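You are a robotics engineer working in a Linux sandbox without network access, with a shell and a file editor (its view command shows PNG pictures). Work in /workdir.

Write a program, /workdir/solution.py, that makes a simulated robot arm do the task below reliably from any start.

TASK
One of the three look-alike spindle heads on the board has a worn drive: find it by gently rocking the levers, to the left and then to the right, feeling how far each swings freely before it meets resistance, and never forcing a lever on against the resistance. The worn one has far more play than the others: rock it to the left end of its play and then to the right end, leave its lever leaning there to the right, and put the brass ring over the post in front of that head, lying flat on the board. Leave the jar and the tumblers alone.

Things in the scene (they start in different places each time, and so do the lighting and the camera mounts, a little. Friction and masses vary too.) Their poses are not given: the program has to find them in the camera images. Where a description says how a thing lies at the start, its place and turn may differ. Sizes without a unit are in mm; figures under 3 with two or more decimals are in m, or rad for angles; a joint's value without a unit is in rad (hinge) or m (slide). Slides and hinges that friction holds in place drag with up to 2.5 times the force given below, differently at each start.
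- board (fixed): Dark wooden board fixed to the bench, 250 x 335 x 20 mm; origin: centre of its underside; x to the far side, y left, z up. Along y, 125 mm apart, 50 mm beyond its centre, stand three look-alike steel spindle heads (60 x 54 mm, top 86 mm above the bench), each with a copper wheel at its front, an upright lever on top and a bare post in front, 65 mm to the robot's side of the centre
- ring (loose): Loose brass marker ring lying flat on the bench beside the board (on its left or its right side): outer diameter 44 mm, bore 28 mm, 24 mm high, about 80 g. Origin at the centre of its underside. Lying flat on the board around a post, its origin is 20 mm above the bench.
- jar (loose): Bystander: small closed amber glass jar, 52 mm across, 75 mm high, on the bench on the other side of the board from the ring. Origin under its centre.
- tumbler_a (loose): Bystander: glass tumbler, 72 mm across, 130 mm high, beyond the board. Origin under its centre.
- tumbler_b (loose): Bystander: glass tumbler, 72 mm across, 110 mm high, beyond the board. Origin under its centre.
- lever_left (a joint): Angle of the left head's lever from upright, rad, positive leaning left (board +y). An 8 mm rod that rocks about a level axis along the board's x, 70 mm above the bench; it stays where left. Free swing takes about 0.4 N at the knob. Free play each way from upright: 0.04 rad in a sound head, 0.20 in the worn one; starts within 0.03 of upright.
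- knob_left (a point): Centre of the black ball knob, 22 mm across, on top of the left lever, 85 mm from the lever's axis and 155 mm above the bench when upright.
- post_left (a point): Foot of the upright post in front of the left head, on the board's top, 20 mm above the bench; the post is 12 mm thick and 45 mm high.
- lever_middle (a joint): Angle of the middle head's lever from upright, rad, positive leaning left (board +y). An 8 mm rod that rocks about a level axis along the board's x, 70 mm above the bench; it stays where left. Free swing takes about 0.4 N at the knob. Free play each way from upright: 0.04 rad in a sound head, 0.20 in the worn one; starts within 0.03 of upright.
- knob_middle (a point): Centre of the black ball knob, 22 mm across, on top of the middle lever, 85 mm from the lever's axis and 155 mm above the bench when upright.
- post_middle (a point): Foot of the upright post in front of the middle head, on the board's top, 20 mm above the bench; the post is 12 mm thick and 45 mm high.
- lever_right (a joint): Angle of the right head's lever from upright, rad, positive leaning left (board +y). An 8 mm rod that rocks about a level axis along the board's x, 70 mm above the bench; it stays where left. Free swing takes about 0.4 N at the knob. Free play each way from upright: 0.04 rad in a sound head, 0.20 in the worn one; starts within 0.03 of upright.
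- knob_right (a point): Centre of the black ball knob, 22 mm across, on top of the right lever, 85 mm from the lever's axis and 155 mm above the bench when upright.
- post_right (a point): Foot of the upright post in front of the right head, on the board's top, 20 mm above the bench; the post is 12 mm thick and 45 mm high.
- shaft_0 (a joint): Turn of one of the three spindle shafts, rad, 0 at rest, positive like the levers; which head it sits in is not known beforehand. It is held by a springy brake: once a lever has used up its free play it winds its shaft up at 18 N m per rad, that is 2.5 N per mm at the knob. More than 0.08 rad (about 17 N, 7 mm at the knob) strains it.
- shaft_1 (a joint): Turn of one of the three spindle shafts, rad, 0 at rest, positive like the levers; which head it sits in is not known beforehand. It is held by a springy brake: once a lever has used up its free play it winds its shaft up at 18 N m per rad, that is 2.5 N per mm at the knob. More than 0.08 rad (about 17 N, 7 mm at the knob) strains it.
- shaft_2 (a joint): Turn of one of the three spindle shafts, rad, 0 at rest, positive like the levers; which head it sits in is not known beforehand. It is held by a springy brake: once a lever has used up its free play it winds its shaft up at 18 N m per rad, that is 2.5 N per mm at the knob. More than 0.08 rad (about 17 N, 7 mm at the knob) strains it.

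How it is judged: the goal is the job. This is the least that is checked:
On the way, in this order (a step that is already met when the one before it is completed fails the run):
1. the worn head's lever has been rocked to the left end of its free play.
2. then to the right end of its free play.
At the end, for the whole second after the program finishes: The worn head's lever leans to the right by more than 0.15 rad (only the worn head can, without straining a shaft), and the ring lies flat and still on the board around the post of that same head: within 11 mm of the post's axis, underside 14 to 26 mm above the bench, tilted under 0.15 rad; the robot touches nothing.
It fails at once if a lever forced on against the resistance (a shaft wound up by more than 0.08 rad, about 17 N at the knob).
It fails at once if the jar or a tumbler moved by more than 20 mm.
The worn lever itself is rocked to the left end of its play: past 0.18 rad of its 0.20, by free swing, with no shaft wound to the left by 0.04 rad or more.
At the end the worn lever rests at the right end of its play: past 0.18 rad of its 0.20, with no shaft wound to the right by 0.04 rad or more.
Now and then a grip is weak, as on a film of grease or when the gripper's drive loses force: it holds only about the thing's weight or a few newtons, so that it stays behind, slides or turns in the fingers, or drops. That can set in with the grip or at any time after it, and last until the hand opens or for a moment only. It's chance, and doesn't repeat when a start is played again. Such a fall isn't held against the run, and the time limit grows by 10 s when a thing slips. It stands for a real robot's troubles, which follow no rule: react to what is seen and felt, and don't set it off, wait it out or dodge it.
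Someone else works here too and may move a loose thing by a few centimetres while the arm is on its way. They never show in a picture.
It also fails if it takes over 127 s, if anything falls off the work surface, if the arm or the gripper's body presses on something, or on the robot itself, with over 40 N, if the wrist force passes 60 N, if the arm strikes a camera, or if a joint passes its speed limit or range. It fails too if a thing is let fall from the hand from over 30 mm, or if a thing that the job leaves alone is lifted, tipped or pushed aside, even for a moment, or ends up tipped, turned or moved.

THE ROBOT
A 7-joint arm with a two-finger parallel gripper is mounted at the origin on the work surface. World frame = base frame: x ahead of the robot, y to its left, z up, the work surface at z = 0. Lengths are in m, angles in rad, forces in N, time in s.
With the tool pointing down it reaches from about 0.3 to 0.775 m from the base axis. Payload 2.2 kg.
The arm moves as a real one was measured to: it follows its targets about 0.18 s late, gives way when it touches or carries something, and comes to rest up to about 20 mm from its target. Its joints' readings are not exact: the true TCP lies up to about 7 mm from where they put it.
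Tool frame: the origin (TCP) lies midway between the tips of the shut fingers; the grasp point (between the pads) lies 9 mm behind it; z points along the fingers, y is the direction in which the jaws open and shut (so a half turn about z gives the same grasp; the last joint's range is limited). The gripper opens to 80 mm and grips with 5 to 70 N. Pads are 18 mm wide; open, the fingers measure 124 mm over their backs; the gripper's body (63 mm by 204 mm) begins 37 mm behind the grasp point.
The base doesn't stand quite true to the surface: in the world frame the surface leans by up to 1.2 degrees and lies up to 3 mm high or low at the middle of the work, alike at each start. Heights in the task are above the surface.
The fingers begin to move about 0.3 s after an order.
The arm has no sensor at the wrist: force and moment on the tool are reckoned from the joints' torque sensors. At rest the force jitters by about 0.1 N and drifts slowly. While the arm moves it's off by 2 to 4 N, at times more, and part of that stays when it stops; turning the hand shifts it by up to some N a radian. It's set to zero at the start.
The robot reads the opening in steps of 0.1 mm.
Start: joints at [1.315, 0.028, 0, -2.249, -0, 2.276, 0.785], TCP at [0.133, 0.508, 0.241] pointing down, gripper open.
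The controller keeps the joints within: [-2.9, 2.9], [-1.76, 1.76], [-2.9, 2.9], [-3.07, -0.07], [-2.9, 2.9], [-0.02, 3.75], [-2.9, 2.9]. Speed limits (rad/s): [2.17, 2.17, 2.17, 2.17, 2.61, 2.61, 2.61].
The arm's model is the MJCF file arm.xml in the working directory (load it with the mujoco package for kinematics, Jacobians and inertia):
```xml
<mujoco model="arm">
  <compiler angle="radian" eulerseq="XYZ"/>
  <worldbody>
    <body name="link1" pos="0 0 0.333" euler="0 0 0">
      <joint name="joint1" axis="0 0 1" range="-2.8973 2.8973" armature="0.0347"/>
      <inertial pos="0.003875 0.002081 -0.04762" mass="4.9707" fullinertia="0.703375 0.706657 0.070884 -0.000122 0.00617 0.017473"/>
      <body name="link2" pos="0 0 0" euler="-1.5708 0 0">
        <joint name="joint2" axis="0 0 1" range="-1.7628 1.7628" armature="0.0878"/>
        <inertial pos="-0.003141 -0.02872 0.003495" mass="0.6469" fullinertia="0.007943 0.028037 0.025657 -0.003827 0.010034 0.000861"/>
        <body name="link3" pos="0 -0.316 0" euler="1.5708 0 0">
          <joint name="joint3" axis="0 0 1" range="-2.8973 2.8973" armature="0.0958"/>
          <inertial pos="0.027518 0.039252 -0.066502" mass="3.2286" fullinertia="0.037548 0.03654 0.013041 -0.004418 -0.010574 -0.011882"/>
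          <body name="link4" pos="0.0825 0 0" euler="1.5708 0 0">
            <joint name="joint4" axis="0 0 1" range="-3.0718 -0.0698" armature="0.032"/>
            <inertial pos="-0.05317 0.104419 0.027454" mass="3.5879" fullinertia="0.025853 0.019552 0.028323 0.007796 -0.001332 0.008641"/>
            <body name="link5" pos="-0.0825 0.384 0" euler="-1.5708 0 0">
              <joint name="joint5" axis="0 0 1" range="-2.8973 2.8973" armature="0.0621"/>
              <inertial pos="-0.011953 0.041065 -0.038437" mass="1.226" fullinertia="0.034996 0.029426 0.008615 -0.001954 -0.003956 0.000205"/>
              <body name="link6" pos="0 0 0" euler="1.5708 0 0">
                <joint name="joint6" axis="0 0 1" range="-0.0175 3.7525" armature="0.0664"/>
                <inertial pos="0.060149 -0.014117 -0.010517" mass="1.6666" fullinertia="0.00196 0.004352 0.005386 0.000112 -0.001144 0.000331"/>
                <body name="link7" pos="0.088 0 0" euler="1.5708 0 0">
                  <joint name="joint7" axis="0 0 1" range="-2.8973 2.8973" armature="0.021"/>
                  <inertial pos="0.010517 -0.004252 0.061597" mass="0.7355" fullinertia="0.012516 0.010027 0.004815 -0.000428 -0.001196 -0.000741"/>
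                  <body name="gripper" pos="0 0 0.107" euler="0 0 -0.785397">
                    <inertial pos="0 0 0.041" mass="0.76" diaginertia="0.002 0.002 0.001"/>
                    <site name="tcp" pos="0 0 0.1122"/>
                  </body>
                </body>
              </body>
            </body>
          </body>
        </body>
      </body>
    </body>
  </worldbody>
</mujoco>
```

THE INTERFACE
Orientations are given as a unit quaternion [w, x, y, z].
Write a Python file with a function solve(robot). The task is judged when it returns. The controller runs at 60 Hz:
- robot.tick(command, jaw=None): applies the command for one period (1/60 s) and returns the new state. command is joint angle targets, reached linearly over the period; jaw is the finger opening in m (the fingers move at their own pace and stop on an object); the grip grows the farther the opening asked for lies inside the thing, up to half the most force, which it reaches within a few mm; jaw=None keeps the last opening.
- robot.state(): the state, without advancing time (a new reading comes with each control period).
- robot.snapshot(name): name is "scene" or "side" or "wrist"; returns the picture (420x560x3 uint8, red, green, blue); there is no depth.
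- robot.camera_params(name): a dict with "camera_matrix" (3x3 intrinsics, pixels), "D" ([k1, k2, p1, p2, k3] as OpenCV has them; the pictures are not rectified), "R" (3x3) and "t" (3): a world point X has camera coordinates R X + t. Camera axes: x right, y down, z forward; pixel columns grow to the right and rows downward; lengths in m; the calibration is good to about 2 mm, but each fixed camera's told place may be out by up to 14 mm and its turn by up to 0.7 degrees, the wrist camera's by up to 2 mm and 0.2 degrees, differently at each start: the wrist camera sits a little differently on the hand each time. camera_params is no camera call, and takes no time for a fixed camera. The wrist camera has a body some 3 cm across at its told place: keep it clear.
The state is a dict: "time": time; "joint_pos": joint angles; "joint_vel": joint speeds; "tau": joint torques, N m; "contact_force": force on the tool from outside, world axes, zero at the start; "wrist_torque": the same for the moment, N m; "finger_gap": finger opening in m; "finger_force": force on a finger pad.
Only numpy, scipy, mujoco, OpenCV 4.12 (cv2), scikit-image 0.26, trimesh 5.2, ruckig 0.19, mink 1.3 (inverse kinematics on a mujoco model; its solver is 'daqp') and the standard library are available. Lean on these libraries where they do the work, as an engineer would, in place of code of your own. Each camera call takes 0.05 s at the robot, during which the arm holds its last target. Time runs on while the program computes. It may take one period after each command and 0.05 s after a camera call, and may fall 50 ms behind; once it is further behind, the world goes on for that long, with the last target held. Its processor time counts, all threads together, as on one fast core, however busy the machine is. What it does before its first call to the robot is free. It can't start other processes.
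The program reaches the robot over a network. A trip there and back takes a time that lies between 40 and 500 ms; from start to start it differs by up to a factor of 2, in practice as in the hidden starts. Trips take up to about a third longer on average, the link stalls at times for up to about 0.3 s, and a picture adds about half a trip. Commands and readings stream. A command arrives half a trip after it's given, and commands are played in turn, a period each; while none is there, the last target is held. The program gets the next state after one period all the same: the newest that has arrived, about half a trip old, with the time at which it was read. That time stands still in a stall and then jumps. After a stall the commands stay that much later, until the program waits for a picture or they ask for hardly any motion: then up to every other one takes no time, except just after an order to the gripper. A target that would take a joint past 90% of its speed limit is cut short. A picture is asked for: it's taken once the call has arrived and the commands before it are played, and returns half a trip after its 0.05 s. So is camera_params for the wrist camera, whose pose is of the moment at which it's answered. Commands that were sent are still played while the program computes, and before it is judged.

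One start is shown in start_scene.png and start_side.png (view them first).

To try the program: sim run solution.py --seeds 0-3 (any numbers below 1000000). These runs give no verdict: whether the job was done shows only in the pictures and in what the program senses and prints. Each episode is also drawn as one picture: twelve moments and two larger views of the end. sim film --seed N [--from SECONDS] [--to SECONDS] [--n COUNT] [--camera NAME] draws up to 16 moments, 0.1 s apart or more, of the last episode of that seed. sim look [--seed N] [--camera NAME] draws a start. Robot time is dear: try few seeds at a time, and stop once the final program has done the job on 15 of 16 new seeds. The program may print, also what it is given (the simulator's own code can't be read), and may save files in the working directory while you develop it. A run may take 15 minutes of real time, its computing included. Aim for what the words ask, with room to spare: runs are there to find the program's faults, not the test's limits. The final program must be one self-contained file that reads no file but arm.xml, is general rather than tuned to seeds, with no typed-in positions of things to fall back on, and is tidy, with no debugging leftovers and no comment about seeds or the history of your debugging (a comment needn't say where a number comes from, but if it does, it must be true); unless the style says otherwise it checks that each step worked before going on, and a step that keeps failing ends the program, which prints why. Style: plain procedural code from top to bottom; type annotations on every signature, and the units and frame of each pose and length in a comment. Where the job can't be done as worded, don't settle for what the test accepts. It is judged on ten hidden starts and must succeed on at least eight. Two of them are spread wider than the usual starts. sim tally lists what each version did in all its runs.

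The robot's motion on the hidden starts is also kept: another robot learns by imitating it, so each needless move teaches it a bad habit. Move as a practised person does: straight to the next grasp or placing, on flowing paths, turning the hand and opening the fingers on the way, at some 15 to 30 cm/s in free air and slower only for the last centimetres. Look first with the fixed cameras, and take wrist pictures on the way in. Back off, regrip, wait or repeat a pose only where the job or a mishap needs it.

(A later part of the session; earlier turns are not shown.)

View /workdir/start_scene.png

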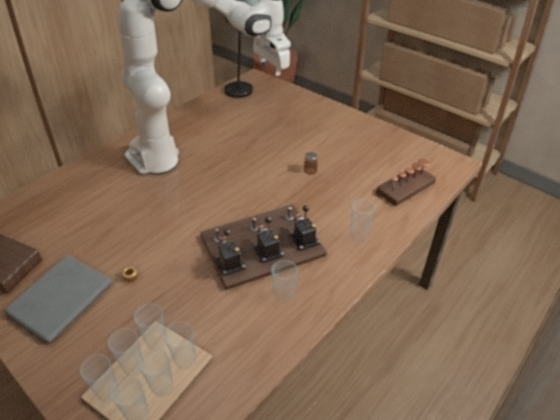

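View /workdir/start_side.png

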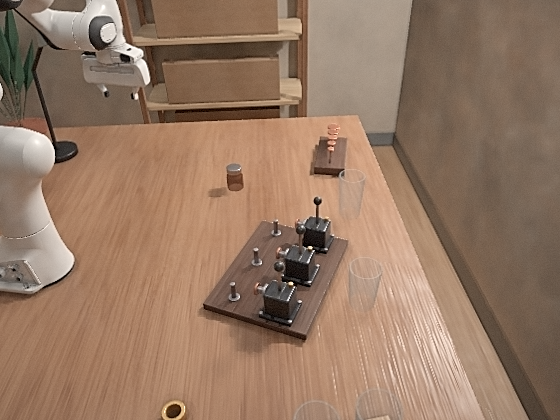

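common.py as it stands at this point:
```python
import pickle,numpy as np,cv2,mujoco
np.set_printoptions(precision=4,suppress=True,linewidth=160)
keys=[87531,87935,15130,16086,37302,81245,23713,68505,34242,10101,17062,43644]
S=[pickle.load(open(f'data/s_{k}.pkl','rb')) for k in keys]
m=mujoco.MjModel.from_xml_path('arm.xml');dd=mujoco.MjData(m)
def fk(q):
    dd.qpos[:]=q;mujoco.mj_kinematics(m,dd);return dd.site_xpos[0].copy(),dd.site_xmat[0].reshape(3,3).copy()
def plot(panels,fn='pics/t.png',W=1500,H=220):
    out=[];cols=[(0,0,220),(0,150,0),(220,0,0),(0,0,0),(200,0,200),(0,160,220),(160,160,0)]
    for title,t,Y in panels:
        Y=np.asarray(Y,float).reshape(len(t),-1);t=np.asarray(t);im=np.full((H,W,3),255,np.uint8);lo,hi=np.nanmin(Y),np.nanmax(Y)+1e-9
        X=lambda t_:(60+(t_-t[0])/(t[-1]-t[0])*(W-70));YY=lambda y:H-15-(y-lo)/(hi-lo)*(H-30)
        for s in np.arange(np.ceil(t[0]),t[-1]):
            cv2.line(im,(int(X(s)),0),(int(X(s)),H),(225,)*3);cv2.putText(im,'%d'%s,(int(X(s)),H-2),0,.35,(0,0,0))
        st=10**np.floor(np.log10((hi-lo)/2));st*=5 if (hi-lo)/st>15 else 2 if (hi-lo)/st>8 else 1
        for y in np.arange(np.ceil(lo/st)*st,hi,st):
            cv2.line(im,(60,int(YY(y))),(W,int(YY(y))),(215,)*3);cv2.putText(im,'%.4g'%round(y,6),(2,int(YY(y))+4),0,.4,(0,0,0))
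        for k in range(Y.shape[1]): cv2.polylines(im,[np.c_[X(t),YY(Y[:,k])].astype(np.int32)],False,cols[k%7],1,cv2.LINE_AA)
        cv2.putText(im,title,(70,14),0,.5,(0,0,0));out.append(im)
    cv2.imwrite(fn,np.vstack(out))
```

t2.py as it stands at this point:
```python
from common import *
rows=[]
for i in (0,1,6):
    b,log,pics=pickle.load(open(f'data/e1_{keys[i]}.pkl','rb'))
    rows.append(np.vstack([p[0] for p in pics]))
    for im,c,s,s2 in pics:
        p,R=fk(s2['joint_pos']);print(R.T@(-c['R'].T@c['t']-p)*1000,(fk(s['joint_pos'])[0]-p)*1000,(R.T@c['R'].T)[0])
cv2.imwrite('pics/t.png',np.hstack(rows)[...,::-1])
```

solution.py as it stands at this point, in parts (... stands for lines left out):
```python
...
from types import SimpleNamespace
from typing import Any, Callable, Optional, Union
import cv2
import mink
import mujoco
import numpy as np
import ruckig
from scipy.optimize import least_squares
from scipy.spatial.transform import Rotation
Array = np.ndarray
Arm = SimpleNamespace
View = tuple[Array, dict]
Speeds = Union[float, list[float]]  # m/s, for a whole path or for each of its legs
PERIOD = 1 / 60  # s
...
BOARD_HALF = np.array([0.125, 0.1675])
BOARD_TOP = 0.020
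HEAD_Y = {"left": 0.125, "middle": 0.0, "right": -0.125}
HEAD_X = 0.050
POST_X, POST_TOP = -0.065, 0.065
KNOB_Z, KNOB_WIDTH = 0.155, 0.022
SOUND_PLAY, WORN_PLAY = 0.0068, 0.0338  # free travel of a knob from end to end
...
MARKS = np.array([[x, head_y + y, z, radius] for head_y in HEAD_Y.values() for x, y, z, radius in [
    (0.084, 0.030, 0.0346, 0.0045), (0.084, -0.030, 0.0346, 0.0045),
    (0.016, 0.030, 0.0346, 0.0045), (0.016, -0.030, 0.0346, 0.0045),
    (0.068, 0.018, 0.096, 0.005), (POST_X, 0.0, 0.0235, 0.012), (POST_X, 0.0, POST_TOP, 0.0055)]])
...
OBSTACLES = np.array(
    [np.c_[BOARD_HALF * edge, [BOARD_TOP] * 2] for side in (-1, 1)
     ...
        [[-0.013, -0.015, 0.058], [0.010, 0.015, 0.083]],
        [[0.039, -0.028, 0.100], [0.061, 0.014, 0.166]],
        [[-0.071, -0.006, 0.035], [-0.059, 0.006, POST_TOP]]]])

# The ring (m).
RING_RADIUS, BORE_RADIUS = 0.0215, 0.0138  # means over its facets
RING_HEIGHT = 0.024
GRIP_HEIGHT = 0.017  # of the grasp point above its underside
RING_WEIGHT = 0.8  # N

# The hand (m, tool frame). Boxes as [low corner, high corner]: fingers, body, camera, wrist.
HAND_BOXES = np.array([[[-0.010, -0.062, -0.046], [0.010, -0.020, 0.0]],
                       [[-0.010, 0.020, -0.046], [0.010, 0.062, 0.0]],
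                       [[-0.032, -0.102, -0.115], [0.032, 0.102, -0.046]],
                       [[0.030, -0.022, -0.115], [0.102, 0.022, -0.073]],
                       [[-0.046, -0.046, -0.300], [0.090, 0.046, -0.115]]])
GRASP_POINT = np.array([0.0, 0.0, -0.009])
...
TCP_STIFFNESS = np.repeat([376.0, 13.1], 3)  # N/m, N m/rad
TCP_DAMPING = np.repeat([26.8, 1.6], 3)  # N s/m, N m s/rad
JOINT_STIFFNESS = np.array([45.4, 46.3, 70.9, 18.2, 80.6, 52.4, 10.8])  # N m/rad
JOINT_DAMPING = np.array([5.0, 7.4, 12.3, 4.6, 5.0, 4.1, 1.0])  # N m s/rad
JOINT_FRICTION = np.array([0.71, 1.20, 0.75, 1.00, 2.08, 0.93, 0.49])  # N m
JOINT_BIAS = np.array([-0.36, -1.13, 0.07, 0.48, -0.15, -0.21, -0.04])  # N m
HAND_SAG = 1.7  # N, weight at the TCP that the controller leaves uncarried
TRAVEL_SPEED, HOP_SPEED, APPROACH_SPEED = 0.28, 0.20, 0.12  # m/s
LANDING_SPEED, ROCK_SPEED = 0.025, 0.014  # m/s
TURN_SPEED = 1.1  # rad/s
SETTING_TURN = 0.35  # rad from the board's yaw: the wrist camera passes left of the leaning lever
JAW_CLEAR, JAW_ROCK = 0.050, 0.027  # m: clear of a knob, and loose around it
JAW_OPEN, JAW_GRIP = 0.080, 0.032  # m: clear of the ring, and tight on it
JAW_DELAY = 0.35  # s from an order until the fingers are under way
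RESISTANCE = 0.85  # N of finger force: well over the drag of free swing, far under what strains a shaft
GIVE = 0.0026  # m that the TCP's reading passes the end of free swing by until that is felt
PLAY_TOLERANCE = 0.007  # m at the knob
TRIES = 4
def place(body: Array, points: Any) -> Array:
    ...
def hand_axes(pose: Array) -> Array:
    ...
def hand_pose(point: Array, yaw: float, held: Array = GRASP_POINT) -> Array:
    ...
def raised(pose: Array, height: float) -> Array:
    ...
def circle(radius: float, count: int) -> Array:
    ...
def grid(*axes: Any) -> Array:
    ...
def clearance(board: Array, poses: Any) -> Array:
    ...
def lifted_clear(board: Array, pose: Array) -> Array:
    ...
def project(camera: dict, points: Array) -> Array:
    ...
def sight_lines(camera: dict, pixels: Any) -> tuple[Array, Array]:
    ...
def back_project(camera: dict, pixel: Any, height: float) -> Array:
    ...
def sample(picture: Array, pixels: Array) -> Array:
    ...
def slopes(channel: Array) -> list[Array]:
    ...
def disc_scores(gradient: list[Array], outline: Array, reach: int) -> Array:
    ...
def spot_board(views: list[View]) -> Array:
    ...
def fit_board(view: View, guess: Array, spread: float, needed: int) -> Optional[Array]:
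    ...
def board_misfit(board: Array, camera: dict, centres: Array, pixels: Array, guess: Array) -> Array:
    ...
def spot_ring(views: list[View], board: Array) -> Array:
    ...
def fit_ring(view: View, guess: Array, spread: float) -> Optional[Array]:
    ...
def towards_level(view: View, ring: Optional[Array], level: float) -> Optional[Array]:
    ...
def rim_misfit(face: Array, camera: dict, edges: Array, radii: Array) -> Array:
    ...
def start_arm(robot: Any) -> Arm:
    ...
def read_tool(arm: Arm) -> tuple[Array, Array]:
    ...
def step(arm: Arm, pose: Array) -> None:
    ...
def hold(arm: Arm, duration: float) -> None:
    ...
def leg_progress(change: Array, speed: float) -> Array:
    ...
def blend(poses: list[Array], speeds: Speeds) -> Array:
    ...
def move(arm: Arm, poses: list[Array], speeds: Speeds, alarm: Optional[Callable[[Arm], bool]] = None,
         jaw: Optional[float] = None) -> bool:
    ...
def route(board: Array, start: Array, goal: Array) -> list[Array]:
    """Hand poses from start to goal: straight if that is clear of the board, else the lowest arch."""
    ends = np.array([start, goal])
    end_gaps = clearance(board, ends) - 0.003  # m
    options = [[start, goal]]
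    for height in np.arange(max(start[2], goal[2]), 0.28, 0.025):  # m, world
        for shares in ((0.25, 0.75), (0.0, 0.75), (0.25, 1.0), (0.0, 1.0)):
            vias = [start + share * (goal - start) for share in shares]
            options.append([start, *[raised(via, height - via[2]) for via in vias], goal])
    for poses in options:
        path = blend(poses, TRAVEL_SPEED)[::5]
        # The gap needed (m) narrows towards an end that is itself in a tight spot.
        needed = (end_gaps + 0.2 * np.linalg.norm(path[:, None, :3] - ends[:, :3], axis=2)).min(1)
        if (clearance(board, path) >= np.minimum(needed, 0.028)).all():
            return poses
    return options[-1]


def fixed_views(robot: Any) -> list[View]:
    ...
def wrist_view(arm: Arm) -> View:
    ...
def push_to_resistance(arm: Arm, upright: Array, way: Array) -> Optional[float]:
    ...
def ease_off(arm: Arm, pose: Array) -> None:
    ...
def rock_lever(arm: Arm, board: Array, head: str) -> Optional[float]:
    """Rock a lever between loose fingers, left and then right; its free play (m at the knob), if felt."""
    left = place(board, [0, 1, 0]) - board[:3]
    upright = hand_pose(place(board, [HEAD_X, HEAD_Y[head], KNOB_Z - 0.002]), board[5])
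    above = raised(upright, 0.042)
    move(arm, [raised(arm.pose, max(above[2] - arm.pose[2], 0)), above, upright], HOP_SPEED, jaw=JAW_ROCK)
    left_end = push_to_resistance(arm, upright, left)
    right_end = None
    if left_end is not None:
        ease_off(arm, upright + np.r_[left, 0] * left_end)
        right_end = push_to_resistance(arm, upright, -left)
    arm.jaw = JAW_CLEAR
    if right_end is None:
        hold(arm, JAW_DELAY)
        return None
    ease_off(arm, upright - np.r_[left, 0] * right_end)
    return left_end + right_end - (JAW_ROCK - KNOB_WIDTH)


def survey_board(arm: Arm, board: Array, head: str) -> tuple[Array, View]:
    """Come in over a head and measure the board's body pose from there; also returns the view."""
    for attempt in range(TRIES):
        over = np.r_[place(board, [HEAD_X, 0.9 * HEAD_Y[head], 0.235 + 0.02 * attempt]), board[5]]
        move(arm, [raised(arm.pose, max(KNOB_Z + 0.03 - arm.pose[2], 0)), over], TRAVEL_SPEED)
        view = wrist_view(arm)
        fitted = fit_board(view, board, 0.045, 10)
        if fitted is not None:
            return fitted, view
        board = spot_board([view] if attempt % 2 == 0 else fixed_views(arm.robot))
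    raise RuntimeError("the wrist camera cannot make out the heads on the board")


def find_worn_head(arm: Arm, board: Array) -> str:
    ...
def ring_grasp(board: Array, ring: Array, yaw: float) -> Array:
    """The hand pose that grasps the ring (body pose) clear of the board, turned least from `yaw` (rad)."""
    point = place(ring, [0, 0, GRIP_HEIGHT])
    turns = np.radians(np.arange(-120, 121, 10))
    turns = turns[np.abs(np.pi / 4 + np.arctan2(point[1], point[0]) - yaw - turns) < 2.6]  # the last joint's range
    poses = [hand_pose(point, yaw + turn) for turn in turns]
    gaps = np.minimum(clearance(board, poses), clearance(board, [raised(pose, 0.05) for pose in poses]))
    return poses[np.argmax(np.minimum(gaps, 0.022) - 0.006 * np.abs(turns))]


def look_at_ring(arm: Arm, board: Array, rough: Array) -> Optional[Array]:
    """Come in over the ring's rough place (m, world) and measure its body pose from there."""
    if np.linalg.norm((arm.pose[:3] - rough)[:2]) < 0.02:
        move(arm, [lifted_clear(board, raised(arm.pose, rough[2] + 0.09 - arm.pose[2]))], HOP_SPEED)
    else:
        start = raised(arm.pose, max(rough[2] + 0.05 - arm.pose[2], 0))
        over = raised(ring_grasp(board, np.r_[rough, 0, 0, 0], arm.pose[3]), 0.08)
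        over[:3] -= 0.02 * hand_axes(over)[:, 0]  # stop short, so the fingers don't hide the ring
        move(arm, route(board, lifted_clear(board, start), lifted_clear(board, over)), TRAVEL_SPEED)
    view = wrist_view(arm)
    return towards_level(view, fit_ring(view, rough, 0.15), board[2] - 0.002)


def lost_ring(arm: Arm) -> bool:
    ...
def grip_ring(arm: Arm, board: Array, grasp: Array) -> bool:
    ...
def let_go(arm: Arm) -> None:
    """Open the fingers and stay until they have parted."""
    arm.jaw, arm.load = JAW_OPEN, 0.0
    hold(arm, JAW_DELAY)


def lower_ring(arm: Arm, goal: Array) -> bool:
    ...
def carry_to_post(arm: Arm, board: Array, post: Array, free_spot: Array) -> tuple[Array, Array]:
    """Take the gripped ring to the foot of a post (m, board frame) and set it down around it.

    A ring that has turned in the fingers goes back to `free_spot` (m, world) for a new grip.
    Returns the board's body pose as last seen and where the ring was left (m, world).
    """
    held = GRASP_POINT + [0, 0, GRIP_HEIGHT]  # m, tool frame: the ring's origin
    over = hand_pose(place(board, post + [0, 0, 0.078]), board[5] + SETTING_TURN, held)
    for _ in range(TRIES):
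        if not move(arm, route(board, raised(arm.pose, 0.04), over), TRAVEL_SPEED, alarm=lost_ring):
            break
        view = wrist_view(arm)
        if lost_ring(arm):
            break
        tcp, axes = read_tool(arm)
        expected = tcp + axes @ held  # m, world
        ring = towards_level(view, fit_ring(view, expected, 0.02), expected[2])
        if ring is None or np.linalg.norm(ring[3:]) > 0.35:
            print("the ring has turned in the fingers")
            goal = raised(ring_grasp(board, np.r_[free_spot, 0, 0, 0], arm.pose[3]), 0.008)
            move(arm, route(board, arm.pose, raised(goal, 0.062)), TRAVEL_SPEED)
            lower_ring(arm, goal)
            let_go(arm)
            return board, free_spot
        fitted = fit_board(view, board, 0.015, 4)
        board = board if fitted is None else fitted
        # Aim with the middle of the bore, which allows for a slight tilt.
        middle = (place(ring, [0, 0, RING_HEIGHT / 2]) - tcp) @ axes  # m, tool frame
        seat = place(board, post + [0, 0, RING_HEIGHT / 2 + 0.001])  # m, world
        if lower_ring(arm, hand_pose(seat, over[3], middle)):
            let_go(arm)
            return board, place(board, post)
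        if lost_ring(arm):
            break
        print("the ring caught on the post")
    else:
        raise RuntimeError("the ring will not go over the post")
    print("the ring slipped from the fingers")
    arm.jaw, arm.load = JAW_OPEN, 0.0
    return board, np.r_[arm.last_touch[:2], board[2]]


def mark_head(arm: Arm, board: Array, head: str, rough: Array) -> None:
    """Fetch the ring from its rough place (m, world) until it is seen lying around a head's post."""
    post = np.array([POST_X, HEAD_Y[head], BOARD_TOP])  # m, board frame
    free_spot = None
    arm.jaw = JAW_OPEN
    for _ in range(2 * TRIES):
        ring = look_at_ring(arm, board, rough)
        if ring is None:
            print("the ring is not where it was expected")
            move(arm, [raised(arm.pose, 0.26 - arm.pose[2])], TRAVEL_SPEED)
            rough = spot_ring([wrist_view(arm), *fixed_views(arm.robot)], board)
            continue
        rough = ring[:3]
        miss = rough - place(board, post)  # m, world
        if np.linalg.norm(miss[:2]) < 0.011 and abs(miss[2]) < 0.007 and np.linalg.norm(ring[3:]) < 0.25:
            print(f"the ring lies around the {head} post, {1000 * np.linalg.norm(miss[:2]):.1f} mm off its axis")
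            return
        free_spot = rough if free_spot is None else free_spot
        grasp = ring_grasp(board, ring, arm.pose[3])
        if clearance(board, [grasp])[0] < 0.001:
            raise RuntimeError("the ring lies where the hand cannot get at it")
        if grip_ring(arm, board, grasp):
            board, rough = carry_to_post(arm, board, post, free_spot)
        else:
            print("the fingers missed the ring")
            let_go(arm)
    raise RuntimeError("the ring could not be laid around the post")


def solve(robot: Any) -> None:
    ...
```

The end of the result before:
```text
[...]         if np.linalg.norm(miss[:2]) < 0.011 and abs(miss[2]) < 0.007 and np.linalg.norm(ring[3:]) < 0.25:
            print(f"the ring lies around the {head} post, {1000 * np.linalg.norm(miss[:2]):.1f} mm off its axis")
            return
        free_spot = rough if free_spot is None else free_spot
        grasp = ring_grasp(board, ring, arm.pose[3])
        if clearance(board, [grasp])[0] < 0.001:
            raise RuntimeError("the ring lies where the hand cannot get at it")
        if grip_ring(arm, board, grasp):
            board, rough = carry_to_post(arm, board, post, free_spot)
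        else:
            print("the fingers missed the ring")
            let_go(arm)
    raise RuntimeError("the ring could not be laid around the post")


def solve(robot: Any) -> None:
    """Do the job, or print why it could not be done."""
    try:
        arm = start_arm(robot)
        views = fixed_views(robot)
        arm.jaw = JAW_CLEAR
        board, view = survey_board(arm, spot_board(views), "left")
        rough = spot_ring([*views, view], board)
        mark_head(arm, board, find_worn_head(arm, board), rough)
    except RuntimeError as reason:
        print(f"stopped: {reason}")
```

```bash
cd /workdir; python - <<'E'
s=open('solution.py').read()
def R(a,b):
    global s
    assert s.count(a)==1,a
    s=s.replace(a,b)
R("        view = wrist_view(arm)\n        if lost_ring(arm):","        view = wrist_view(arm)\n        if lost_ring(arm) or arm.state[\"finger_force\"] == 0:")
R("    free_spot = None\n","    free_spot = None  # m, world: where the ring first lay\n")
R("    above = raised(upright, 0.042)\n","    above = raised(upright, 0.042)  # both are hand poses\n")
R("    left = place(board, [0, 1, 0]) - board[:3]\n","    left = place(board, [0, 1, 0]) - board[:3]  # unit, world\n")
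R("    point = place(ring, [0, 0, GRIP_HEIGHT])\n","    point = place(ring, [0, 0, GRIP_HEIGHT])  # m, world\n")
open('solution.py','w').write(s)
E
sim run solution.py --seeds 100-107
```

```text
seed 100: ran (26.82 s, 0.27 s of it while the program computed)
  peaks (forces smoothed over 0.04 s; joint_speed as a share of its limit): {'wrist_N': 4.54, 'joint_speed': 0.42}
  printed:
    left lever: 33.8 mm of free play
    the ring lies around the left post, 2.0 mm off its axis
seed 101: ran (32.17 s, 0.27 s of it while the program computed)
  peaks (forces smoothed over 0.04 s; joint_speed as a share of its limit): {'wrist_N': 4.52, 'joint_speed': 0.35}
  printed:
    left lever: 6.1 mm of free play
    middle lever: 33.3 mm of free play
    the ring lies around the middle post, 1.7 mm off its axis
seed 102: ran (38.81 s, 0.27 s of it while the program computed)
  peaks (forces smoothed over 0.04 s; joint_speed as a share of its limit): {'wrist_N': 4.94, 'joint_speed': 0.35}; upsets: ['ring was moved 26 mm at 27.5 s']
  printed:
    left lever: 6.5 mm of free play
    middle lever: 6.5 mm of free play
    right lever: 33.8 mm of free play
    the ring lies around the right post, 2.0 mm off its axis
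seed 103: ran (32.52 s, 0.33 s of it while the program computed)
  peaks (forces smoothed over 0.04 s; joint_speed as a share of its limit): {'wrist_N': 4.45, 'joint_speed': 0.37}; upsets: ['ring was moved 18 mm at 2.9 s']
  printed:
    left lever: 6.0 mm of free play
    middle lever: 33.5 mm of free play
    the ring lies around the middle post, 2.3 mm off its axis
seed 104: ran (37.78 s, 0.32 s of it while the program computed)
  peaks (forces smoothed over 0.04 s; joint_speed as a share of its limit): {'wrist_N': 5.84, 'joint_speed': 0.35}
  printed:
    left lever: 6.0 mm of free play
    middle lever: 6.5 mm of free play
    right lever: 33.1 mm of free play
    the ring lies around the right post, 2.4 mm off its axis
seed 105: ran (27.53 s, 0.3 s of it while the program computed)
  peaks (forces smoothed over 0.04 s; joint_speed as a share of its limit): {'wrist_N': 4.5, 'joint_speed': 0.46}; upsets: ['ring was moved 29 mm at 15.3 s']
  printed:
    left lever: 33.1 mm of free play
    the ring lies around the left post, 4.2 mm off its axis
seed 106: ran (39.28 s, 0.31 s of it while the program computed)
  peaks (forces smoothed over 0.04 s; joint_speed as a share of its limit): {'wrist_N': 5.35, 'joint_speed': 0.31}
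  printed:
    left lever: 6.5 mm of free play
    middle lever: 6.0 mm of free play
    right lever: 33.2 mm of free play
    the ring lies around the right post, 1.9 mm off its axis
seed 107: ran (31.35 s, 0.32 s of it while the program computed)
  peaks (forces smoothed over 0.04 s; joint_speed as a share of its limit): {'wrist_N': 3.6, 'joint_speed': 0.33}
  printed:
    left lever: 6.0 mm of free play
    middle lever: 33.2 mm of free play
    the ring lies around the middle post, 2.2 mm off its axis
seed 100 drawn, picture: /workdir/pics/film_48_100.png
seed 101 drawn, picture: /workdir/pics/film_48_101.png
seed 102 drawn, picture: /workdir/pics/film_48_102.png
seed 103 drawn, picture: /workdir/pics/film_48_103.png
seed 104 drawn, picture: /workdir/pics/film_48_104.png
seed 105 drawn, picture: /workdir/pics/film_48_105.png
seed 106 drawn, picture: /workdir/pics/film_48_106.png
seed 107 drawn, picture: /workdir/pics/film_48_107.png
8 run
```

```bash
cd /workdir; sim run solution.py --seeds 108-115 | grep -v drawn; python - <<'E'
import cv2,glob,numpy as np
ims=[]
for s in range(100,116):
    im=cv2.imread(glob.glob(f'pics/film_*_{s}.png')[0]);w=cv2.resize(im[-450:,:600],(293,220));d=im[-450:,600:][140:360,190:390]
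    c=np.hstack([w,d]);cv2.putText(c,str(s),(5,210),0,.6,(0,255,255),2);ims.append(c)
cv2.imwrite('pics/t.png',np.vstack([np.hstack(ims[i:i+4]) for i in range(0,16,4)]))
E
sim tally | tail -8
```

View /workdir/pics/t.png

```text
seed 108: ran (32.59 s, 0.28 s of it while the program computed)
  peaks (forces smoothed over 0.04 s; joint_speed as a share of its limit): {'wrist_N': 4.41, 'joint_speed': 0.32}; upsets: ['ring was moved 27 mm at 20.5 s']
  printed:
    left lever: 5.9 mm of free play
    middle lever: 33.9 mm of free play
    the ring lies around the middle post, 2.5 mm off its axis
seed 109: ran (34.33 s, 0.33 s of it while the program computed)
  peaks (forces smoothed over 0.04 s; joint_speed as a share of its limit): {'wrist_N': 5.18, 'joint_speed': 0.29}
  printed:
    left lever: 5.9 mm of free play
    middle lever: 33.4 mm of free play
    the ring lies around the middle post, 3.6 mm off its axis
seed 110: ran (39.74 s, 0.28 s of it while the program computed)
  peaks (forces smoothed over 0.04 s; joint_speed as a share of its limit): {'wrist_N': 4.45, 'joint_speed': 0.34}
  printed:
    left lever: 6.1 mm of free play
    middle lever: 6.6 mm of free play
    right lever: 33.8 mm of free play
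    the ring lies around the right post, 3.0 mm off its axis
seed 111: ran (32.42 s, 0.28 s of it while the program computed)
  peaks (forces smoothed over 0.04 s; joint_speed as a share of its limit): {'wrist_N': 5.5, 'joint_speed': 0.45}
  printed:
    left lever: 5.9 mm of free play
    middle lever: 32.9 mm of free play
    the ring lies around the middle post, 3.2 mm off its axis
seed 112: ran (38.99 s, 0.26 s of it while the program computed)
  peaks (forces smoothed over 0.04 s; joint_speed as a share of its limit): {'wrist_N': 4.65, 'joint_speed': 0.43}
  printed:
    left lever: 7.0 mm of free play
    middle lever: 5.9 mm of free play
    right lever: 33.2 mm of free play
    the ring lies around the right post, 4.2 mm off its axis
seed 113: ran (25.98 s, 0.25 s of it while the program computed)
  peaks (forces smoothed over 0.04 s; joint_speed as a share of its limit): {'wrist_N': 4.35, 'joint_speed': 0.42}
  printed:
    left lever: 33.1 mm of free play
    the ring lies around the left post, 2.9 mm off its axis
seed 114: ran (25.82 s, 0.3 s of it while the program computed)
  peaks (forces smoothed over 0.04 s; joint_speed as a share of its limit): {'wrist_N': 4.02, 'joint_speed': 0.32}
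  printed:
    left lever: 33.6 mm of free play
    the ring lies around the left post, 3.0 mm off its axis
seed 115: ran (33.98 s, 0.26 s of it while the program computed)
  peaks (forces smoothed over 0.04 s; joint_speed as a share of its limit): {'wrist_N': 5.53, 'joint_speed': 0.36}
  printed:
    left lever: 7.3 mm of free play
    middle lever: 33.1 mm of free play
    the ring lies around the middle post, 2.9 mm off its axis
8 run
version 3, exp2.py: 2 runs, on seeds 4-5; peak wrist force 8 N, highest fall 0 mm, largest shift of a thing to be left alone 0 mm
version 4, dev.py: 4 runs, on seeds 0-3; peak wrist force 6 N, highest fall 0 mm, largest shift of a thing to be left alone 0 mm
version 5, dev.py: 6 runs, on seeds 6-11; peak wrist force 8 N, highest fall 0 mm, largest shift of a thing to be left alone 0 mm
version 6, dev_drop.py: 6 runs, on seeds 20-25; peak wrist force 4 N, highest fall 59 mm, largest shift of a thing to be left alone 0 mm
version 7, dev.py: 2 runs, on seeds 20-21; peak wrist force 5 N, highest fall 0 mm, largest shift of a thing to be left alone 0 mm
version 8, dev_drop.py: 4 runs, on seeds 26-29; peak wrist force 2 N, highest fall 81 mm, largest shift of a thing to be left alone 0 mm
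version 9, dev_inj.py: 1 runs, on seeds 0; peak wrist force 26 N, highest fall 5 mm, largest shift of a thing to be left alone 0 mm
version 10, solution.py as it stands: 16 runs, on seeds 100-115; peak wrist force 6 N, highest fall 1 mm, largest shift of a thing to be left alone 0 mm
```

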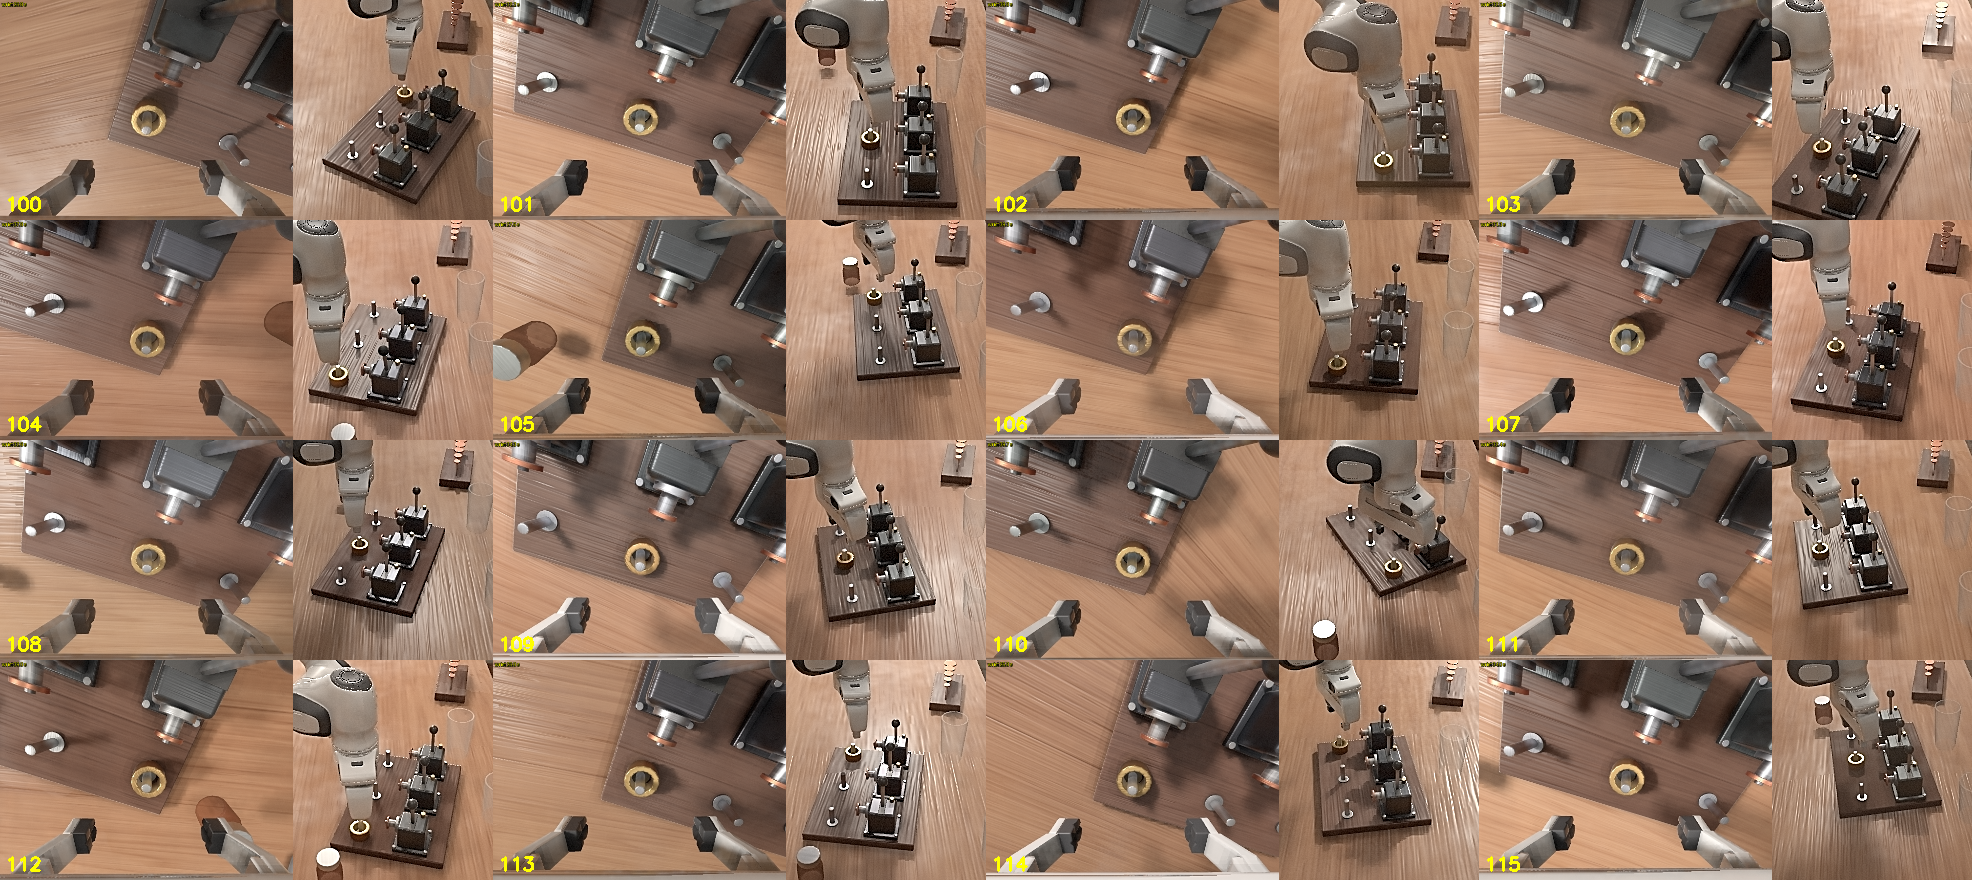

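```bash
cd /workdir; python - <<'E'
from common import *
import solution as s
lids=[(201,346),(229,345),(232,167),(221,352),(217,319),(241,184),(232,178),(233,333),(226,183),(207,322),(221,166),(215,325)]
for i,(d,u) in enumerate(zip(S,lids)):
    b=s.spot_board([d['side']]) if i not in(7,8) else s.spot_board([d['scene']]);j=s.back_project(d['side'][1],u,.075);l=s.Rotation.from_euler('z',-b[5]).apply(j-b[:3])
    t=s.Rotation.from_euler('z',-.35).apply(l-[-.065,.125*np.sign(l[1]),0])[:2]
    print(i,j[:2],l[:2]*1e3,'gap to body %.0f'%(1e3*(np.linalg.norm(t-t.clip([-.032,-.102],[.032,.102]))-.026)))
for k in (67308,37967,81937,58829,68032):
    log,pics,fix,calls=pickle.load(open(f'data/r_{k}.pkl','rb'));b=[c[3] for c in calls if c[0]=='fit_board'][-1]
    n=max(i for i,l in enumerate(log) if l[2]['finger_force']>5);p=fk(log[n][2]['joint_pos'])[0]
    print('body underside at release',1e3*(s.Rotation.from_euler('xyz',b[3:]).inv().apply(p-b[:3])[2]+.046))
E
```

```text
0 [ 0.4394 -0.3374] [  10.6722 -396.5767] gap to body 153
1 [ 0.4846 -0.3264] [-200.7534 -301.1521] gap to body 131
2 [0.4871 0.3173] [-112.9887  282.0449] gap to body 36
3 [ 0.471  -0.3371] [-224.4421 -224.3739] gap to body 126
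4 [ 0.4442 -0.2796] [-175.8163 -129.57  ] gap to body 48
5 [0.483  0.2972] [-162.3482  286.5927] gap to body 57
6 [0.4496 0.3064] [-113.6666  309.9964] gap to body 62
7 [ 0.4654 -0.3004] [ -99.0924 -262.1582] gap to body 23
8 [0.4439 0.2627] [-201.5735  232.9501] gap to body 49
9 [ 0.4513 -0.264 ] [-129.2912 -209.6176] gap to body 31
10 [0.4183 0.3758] [-180.4561  409.1532] gap to body 179
11 [ 0.4412 -0.2716] [  14.9934 -256.8046] gap to body 23
body underside at release 74.86454242926725
body underside at release 75.47756714866942
body underside at release 75.00509571935196
body underside at release 73.18909966228007
body underside at release 74.02039007011676
```

```bash
cd /workdir; python - <<'E'
s=open('solution.py').read()
def R(a,b):
    global s
    assert s.count(a)==1,a
    s=s.replace(a,b)
R("GRIP_HEIGHT = 0.017  # of the grasp point above its underside","GRIP_HEIGHT = 0.021  # grasp point over its underside: at a post, the hand's body stays above the jar's lid")
R("RING_HEIGHT / 2 + 0.001]","RING_HEIGHT / 2 + 0.003]")
R("np.minimum(needed, 0.028)","np.minimum(needed, 0.032)")
R("stay until they have parted","stay until they begin to part")
open('solution.py','w').write(s)
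E
sim run solution.py --seeds 200-207 | grep -v drawn
```

```text
seed 200: ran (26.82 s, 0.33 s of it while the program computed)
  peaks (forces smoothed over 0.04 s; joint_speed as a share of its limit): {'wrist_N': 5.14, 'joint_speed': 0.31}
  printed:
    left lever: 33.0 mm of free play
    the ring lies around the left post, 2.8 mm off its axis
seed 201: ran (40.02 s, 0.28 s of it while the program computed)
  peaks (forces smoothed over 0.04 s; joint_speed as a share of its limit): {'wrist_N': 4.86, 'joint_speed': 0.39}
  printed:
    left lever: 6.2 mm of free play
    middle lever: 6.3 mm of free play
    right lever: 34.0 mm of free play
    the ring lies around the right post, 2.9 mm off its axis
seed 202: ran (27.74 s, 0.33 s of it while the program computed)
  peaks (forces smoothed over 0.04 s; joint_speed as a share of its limit): {'wrist_N': 4.02, 'joint_speed': 0.3}
  printed:
    left lever: 33.1 mm of free play
    the ring lies around the left post, 3.3 mm off its axis
seed 203: ran (30.21 s, 0.32 s of it while the program computed)
  peaks (forces smoothed over 0.04 s; joint_speed as a share of its limit): {'wrist_N': 4.96, 'joint_speed': 0.42}; upsets: ['ring was moved 23 mm at 17.5 s']
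  printed:
    left lever: 33.9 mm of free play
    the ring lies around the left post, 2.4 mm off its axis
seed 204: ran (40.58 s, 0.28 s of it while the program computed)
  peaks (forces smoothed over 0.04 s; joint_speed as a share of its limit): {'wrist_N': 5.06, 'joint_speed': 0.4}
  printed:
    left lever: 7.2 mm of free play
    middle lever: 6.3 mm of free play
    right lever: 33.2 mm of free play
    the ring lies around the right post, 0.9 mm off its axis
seed 205: ran (40.58 s, 0.33 s of it while the program computed)
  peaks (forces smoothed over 0.04 s; joint_speed as a share of its limit): {'wrist_N': 5.1, 'joint_speed': 0.31}; upsets: ['ring was moved 21 mm at 27.9 s']
  printed:
    left lever: 6.0 mm of free play
    middle lever: 6.9 mm of free play
    right lever: 33.4 mm of free play
    the ring lies around the right post, 2.4 mm off its axis
seed 206: ran (32.17 s, 0.27 s of it while the program computed)
  peaks (forces smoothed over 0.04 s; joint_speed as a share of its limit): {'wrist_N': 5.97, 'joint_speed': 0.31}; upsets: ['ring was moved 22 mm at 21.0 s']
  printed:
    left lever: 6.2 mm of free play
    middle lever: 33.2 mm of free play
    the ring lies around the middle post, 2.8 mm off its axis
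seed 207: ran (39.79 s, 0.28 s of it while the program computed)
  peaks (forces smoothed over 0.04 s; joint_speed as a share of its limit): {'wrist_N': 4.57, 'joint_speed': 0.39}; upsets: ['ring was moved 16 mm at 2.3 s']
  printed:
    left lever: 6.3 mm of free play
    middle lever: 6.9 mm of free play
    right lever: 33.7 mm of free play
    the ring lies around the right post, 1.8 mm off its axis
8 run
```

```bash
cd /workdir; sim run solution.py --seeds 208-215 | grep -v drawn; python - <<'E'
import cv2,glob,numpy as np
ims=[]
for s in range(200,216):
    im=cv2.imread(glob.glob(f'pics/film_*_{s}.png')[0]);c=cv2.resize(im[-450:,:600],(400,300));cv2.putText(c,str(s),(5,290),0,.6,(0,255,255),2);ims.append(c)
cv2.imwrite('pics/t.png',np.vstack([np.hstack(ims[i:i+4]) for i in range(0,16,4)]))
E
sim tally | tail -2; sed -n 1,85p solution.py
```

View /workdir/pics/t.png

```text
seed 208: ran (40.02 s, 0.32 s of it while the program computed)
  peaks (forces smoothed over 0.04 s; joint_speed as a share of its limit): {'wrist_N': 5.3, 'joint_speed': 0.43}
  printed:
    left lever: 6.6 mm of free play
    middle lever: 33.0 mm of free play
    the ring slipped from the fingers
    the ring lies around the middle post, 2.3 mm off its axis
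seed 209: ran (33.86 s, 0.28 s of it while the program computed)
  peaks (forces smoothed over 0.04 s; joint_speed as a share of its limit): {'wrist_N': 5.12, 'joint_speed': 0.31}
  printed:
    left lever: 6.6 mm of free play
    middle lever: 33.0 mm of free play
    the ring lies around the middle post, 3.7 mm off its axis
seed 210: ran (38.71 s, 0.38 s of it while the program computed)
  peaks (forces smoothed over 0.04 s; joint_speed as a share of its limit): {'wrist_N': 5.12, 'joint_speed': 0.33}; upsets: ['ring was moved 23 mm at 21.7 s']
  printed:
    left lever: 6.0 mm of free play
    middle lever: 33.7 mm of free play
    the ring slipped from the fingers
    the ring lies around the middle post, 1.9 mm off its axis
seed 211: ran (42.08 s, 0.36 s of it while the program computed)
  peaks (forces smoothed over 0.04 s; joint_speed as a share of its limit): {'wrist_N': 5.74, 'joint_speed': 0.45}; upsets: ['ring was moved 22 mm at 6.1 s']
  printed:
    left lever: 6.2 mm of free play
    middle lever: 6.4 mm of free play
    right lever: 33.3 mm of free play
    the ring lies around the right post, 2.5 mm off its axis
seed 212: ran (42.46 s, 0.51 s of it while the program computed)
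  peaks (forces smoothed over 0.04 s; joint_speed as a share of its limit): {'wrist_N': 4.6, 'joint_speed': 0.39}
  printed:
    left lever: 6.9 mm of free play
    middle lever: 6.3 mm of free play
    right lever: 33.1 mm of free play
    the ring lies around the right post, 2.0 mm off its axis
seed 213: ran (25.39 s, 0.26 s of it while the program computed)
  peaks (forces smoothed over 0.04 s; joint_speed as a share of its limit): {'wrist_N': 3.73, 'joint_speed': 0.45}
  printed:
    left lever: 33.5 mm of free play
    the ring lies around the left post, 3.3 mm off its axis
seed 214: ran (38.24 s, 0.32 s of it while the program computed)
  peaks (forces smoothed over 0.04 s; joint_speed as a share of its limit): {'wrist_N': 4.73, 'joint_speed': 0.34}; upsets: ['ring was moved 24 mm at 26.8 s']
  printed:
    left lever: 6.6 mm of free play
    middle lever: 6.7 mm of free play
    right lever: 33.2 mm of free play
    the ring lies around the right post, 1.3 mm off its axis
seed 215: ran (33.82 s, 0.33 s of it while the program computed)
  peaks (forces smoothed over 0.04 s; joint_speed as a share of its limit): {'wrist_N': 5.34, 'joint_speed': 0.34}; upsets: ['ring was moved 25 mm at 21.7 s']
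  printed:
    left lever: 6.5 mm of free play
    middle lever: 33.7 mm of free play
    the ring lies around the middle post, 2.1 mm off its axis
8 run
version 10, solution.py: 16 runs, on seeds 100-115; peak wrist force 6 N, highest fall 1 mm, largest shift of a thing to be left alone 0 mm
version 11, solution.py as it stands: 16 runs, on seeds 200-215; peak wrist force 6 N, highest fall 2 mm, largest shift of a thing to be left alone 0 mm
"""Find the worn spindle head by rocking the levers, and mark it with the brass ring.

Units are m, rad, N and s throughout, and px in pictures. Frames:
  world  the robot's base: x ahead, y left, z up.
  board  origin at the centre of its underside: x to the far side, y left, z up.
  tool   origin at the TCP: z along the fingers, y along the jaws' travel, x towards the camera.
Poses are arrays:
  hand pose  [x, y, z, yaw]: the TCP (m) and the heading of tool x (rad) in the world, fingers down.
  body pose  [x, y, z, roll, pitch, yaw] (m, rad) of the board or of the ring, in the world.
A camera is a dict like that of robot.camera_params; a view is a picture with its camera.
"""
from types import SimpleNamespace
from typing import Any, Callable, Optional, Union

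import cv2
import mink
import mujoco
import numpy as np
import ruckig
from scipy.optimize import least_squares
from scipy.spatial.transform import Rotation

Array = np.ndarray
Arm = SimpleNamespace
View = tuple[Array, dict]
Speeds = Union[float, list[float]]  # m/s, for a whole path or for each of its legs

PERIOD = 1 / 60  # s

# The board and what stands on it (m, board frame).
BOARD_HALF = np.array([0.125, 0.1675])
BOARD_TOP = 0.020
HEAD_Y = {"left": 0.125, "middle": 0.0, "right": -0.125}
HEAD_X = 0.050
POST_X, POST_TOP = -0.065, 0.065
KNOB_Z, KNOB_WIDTH = 0.155, 0.022
SOUND_PLAY, WORN_PLAY = 0.0068, 0.0338  # free travel of a knob from end to end
# Bright level discs as [x, y, z, radius]: each head's screws and cap, its post's foot and top.
MARKS = np.array([[x, head_y + y, z, radius] for head_y in HEAD_Y.values() for x, y, z, radius in [
    (0.084, 0.030, 0.0346, 0.0045), (0.084, -0.030, 0.0346, 0.0045),
    (0.016, 0.030, 0.0346, 0.0045), (0.016, -0.030, 0.0346, 0.0045),
    (0.068, 0.018, 0.096, 0.005), (POST_X, 0.0, 0.0235, 0.012), (POST_X, 0.0, POST_TOP, 0.0055)]])
# Boxes to keep clear of, as [low corner, high corner]: the board's edges; heads, wheels, levers, posts.
OBSTACLES = np.array(
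    [np.c_[BOARD_HALF * edge, [BOARD_TOP] * 2] for side in (-1, 1)
     for edge in ([[side, -1], [side, 1]], [[-1, side], [1, side]])]
    + [np.add(box, [0, head_y, 0]) for head_y in HEAD_Y.values() for box in [
        [[0.016, -0.029, 0.030], [0.084, 0.029, 0.090]],
        [[-0.013, -0.015, 0.058], [0.010, 0.015, 0.083]],
        [[0.039, -0.028, 0.100], [0.061, 0.014, 0.166]],
        [[-0.071, -0.006, 0.035], [-0.059, 0.006, POST_TOP]]]])

# The ring (m).
RING_RADIUS, BORE_RADIUS = 0.0215, 0.0138  # means over its facets
RING_HEIGHT = 0.024
GRIP_HEIGHT = 0.021  # grasp point over its underside: at a post, the hand's body stays above the jar's lid
RING_WEIGHT = 0.8  # N

# The hand (m, tool frame). Boxes as [low corner, high corner]: fingers, body, camera, wrist.
HAND_BOXES = np.array([[[-0.010, -0.062, -0.046], [0.010, -0.020, 0.0]],
                       [[-0.010, 0.020, -0.046], [0.010, 0.062, 0.0]],
                       [[-0.032, -0.102, -0.115], [0.032, 0.102, -0.046]],
                       [[0.030, -0.022, -0.115], [0.102, 0.022, -0.073]],
                       [[-0.046, -0.046, -0.300], [0.090, 0.046, -0.115]]])
GRASP_POINT = np.array([0.0, 0.0, -0.009])

# The arm acts as springs and dampers at the TCP and in the joints, against joint friction.
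TCP_STIFFNESS = np.repeat([376.0, 13.1], 3)  # N/m, N m/rad
TCP_DAMPING = np.repeat([26.8, 1.6], 3)  # N s/m, N m s/rad
JOINT_STIFFNESS = np.array([45.4, 46.3, 70.9, 18.2, 80.6, 52.4, 10.8])  # N m/rad
JOINT_DAMPING = np.array([5.0, 7.4, 12.3, 4.6, 5.0, 4.1, 1.0])  # N m s/rad
JOINT_FRICTION = np.array([0.71, 1.20, 0.75, 1.00, 2.08, 0.93, 0.49])  # N m
JOINT_BIAS = np.array([-0.36, -1.13, 0.07, 0.48, -0.15, -0.21, -0.04])  # N m
HAND_SAG = 1.7  # N, weight at the TCP that the controller leaves uncarried

TRAVEL_SPEED, HOP_SPEED, APPROACH_SPEED = 0.28, 0.20, 0.12  # m/s
LANDING_SPEED, ROCK_SPEED = 0.025, 0.014  # m/s
TURN_SPEED = 1.1  # rad/s
SETTING_TURN = 0.35  # rad from the board's yaw: the wrist camera passes left of the leaning lever
JAW_CLEAR, JAW_ROCK = 0.050, 0.027  # m: clear of a knob, and loose around it
JAW_OPEN, JAW_GRIP = 0.080, 0.032  # m: clear of the ring, and tight on it
JAW_DELAY = 0.35  # s from an order until the fingers are under way
RESISTANCE = 0.85  # N of finger force: well over the drag of free swing, far under what strains a shaft
GIVE = 0.0026  # m that the TCP's reading passes the end of free swing by until that is felt
PLAY_TOLERANCE = 0.007  # m at the knob
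```

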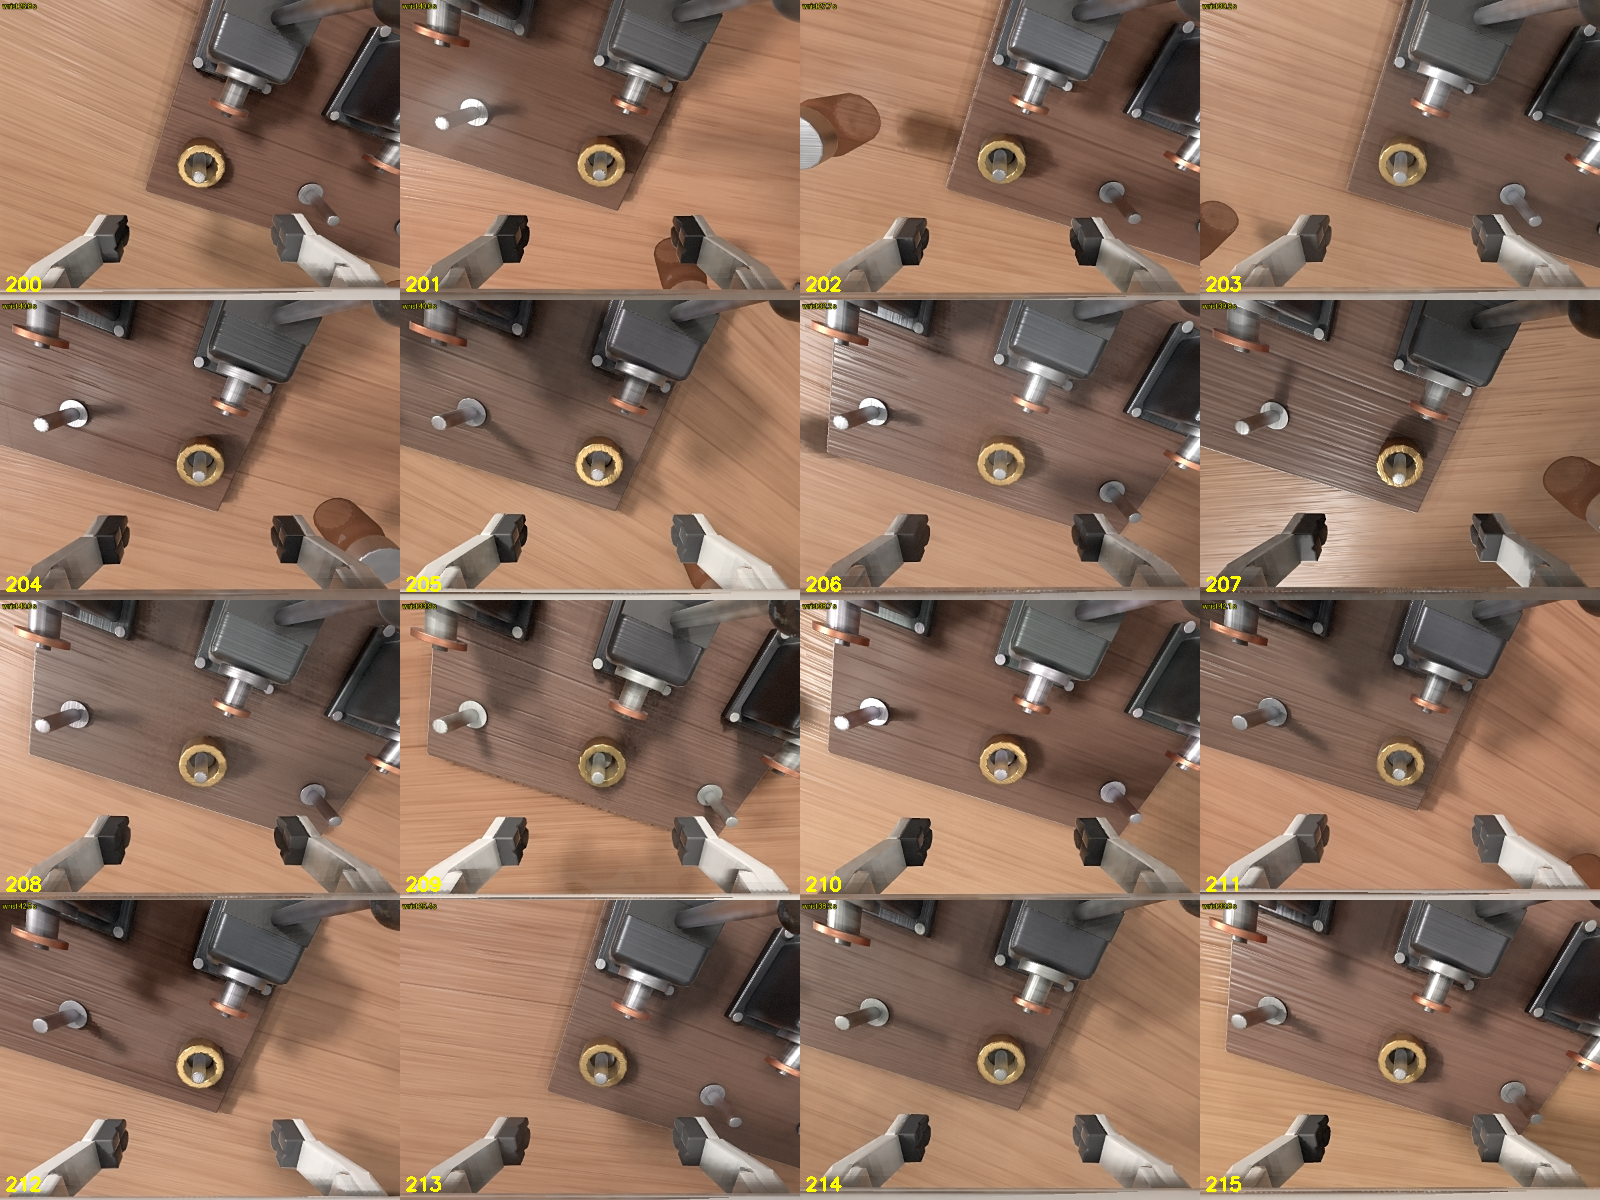

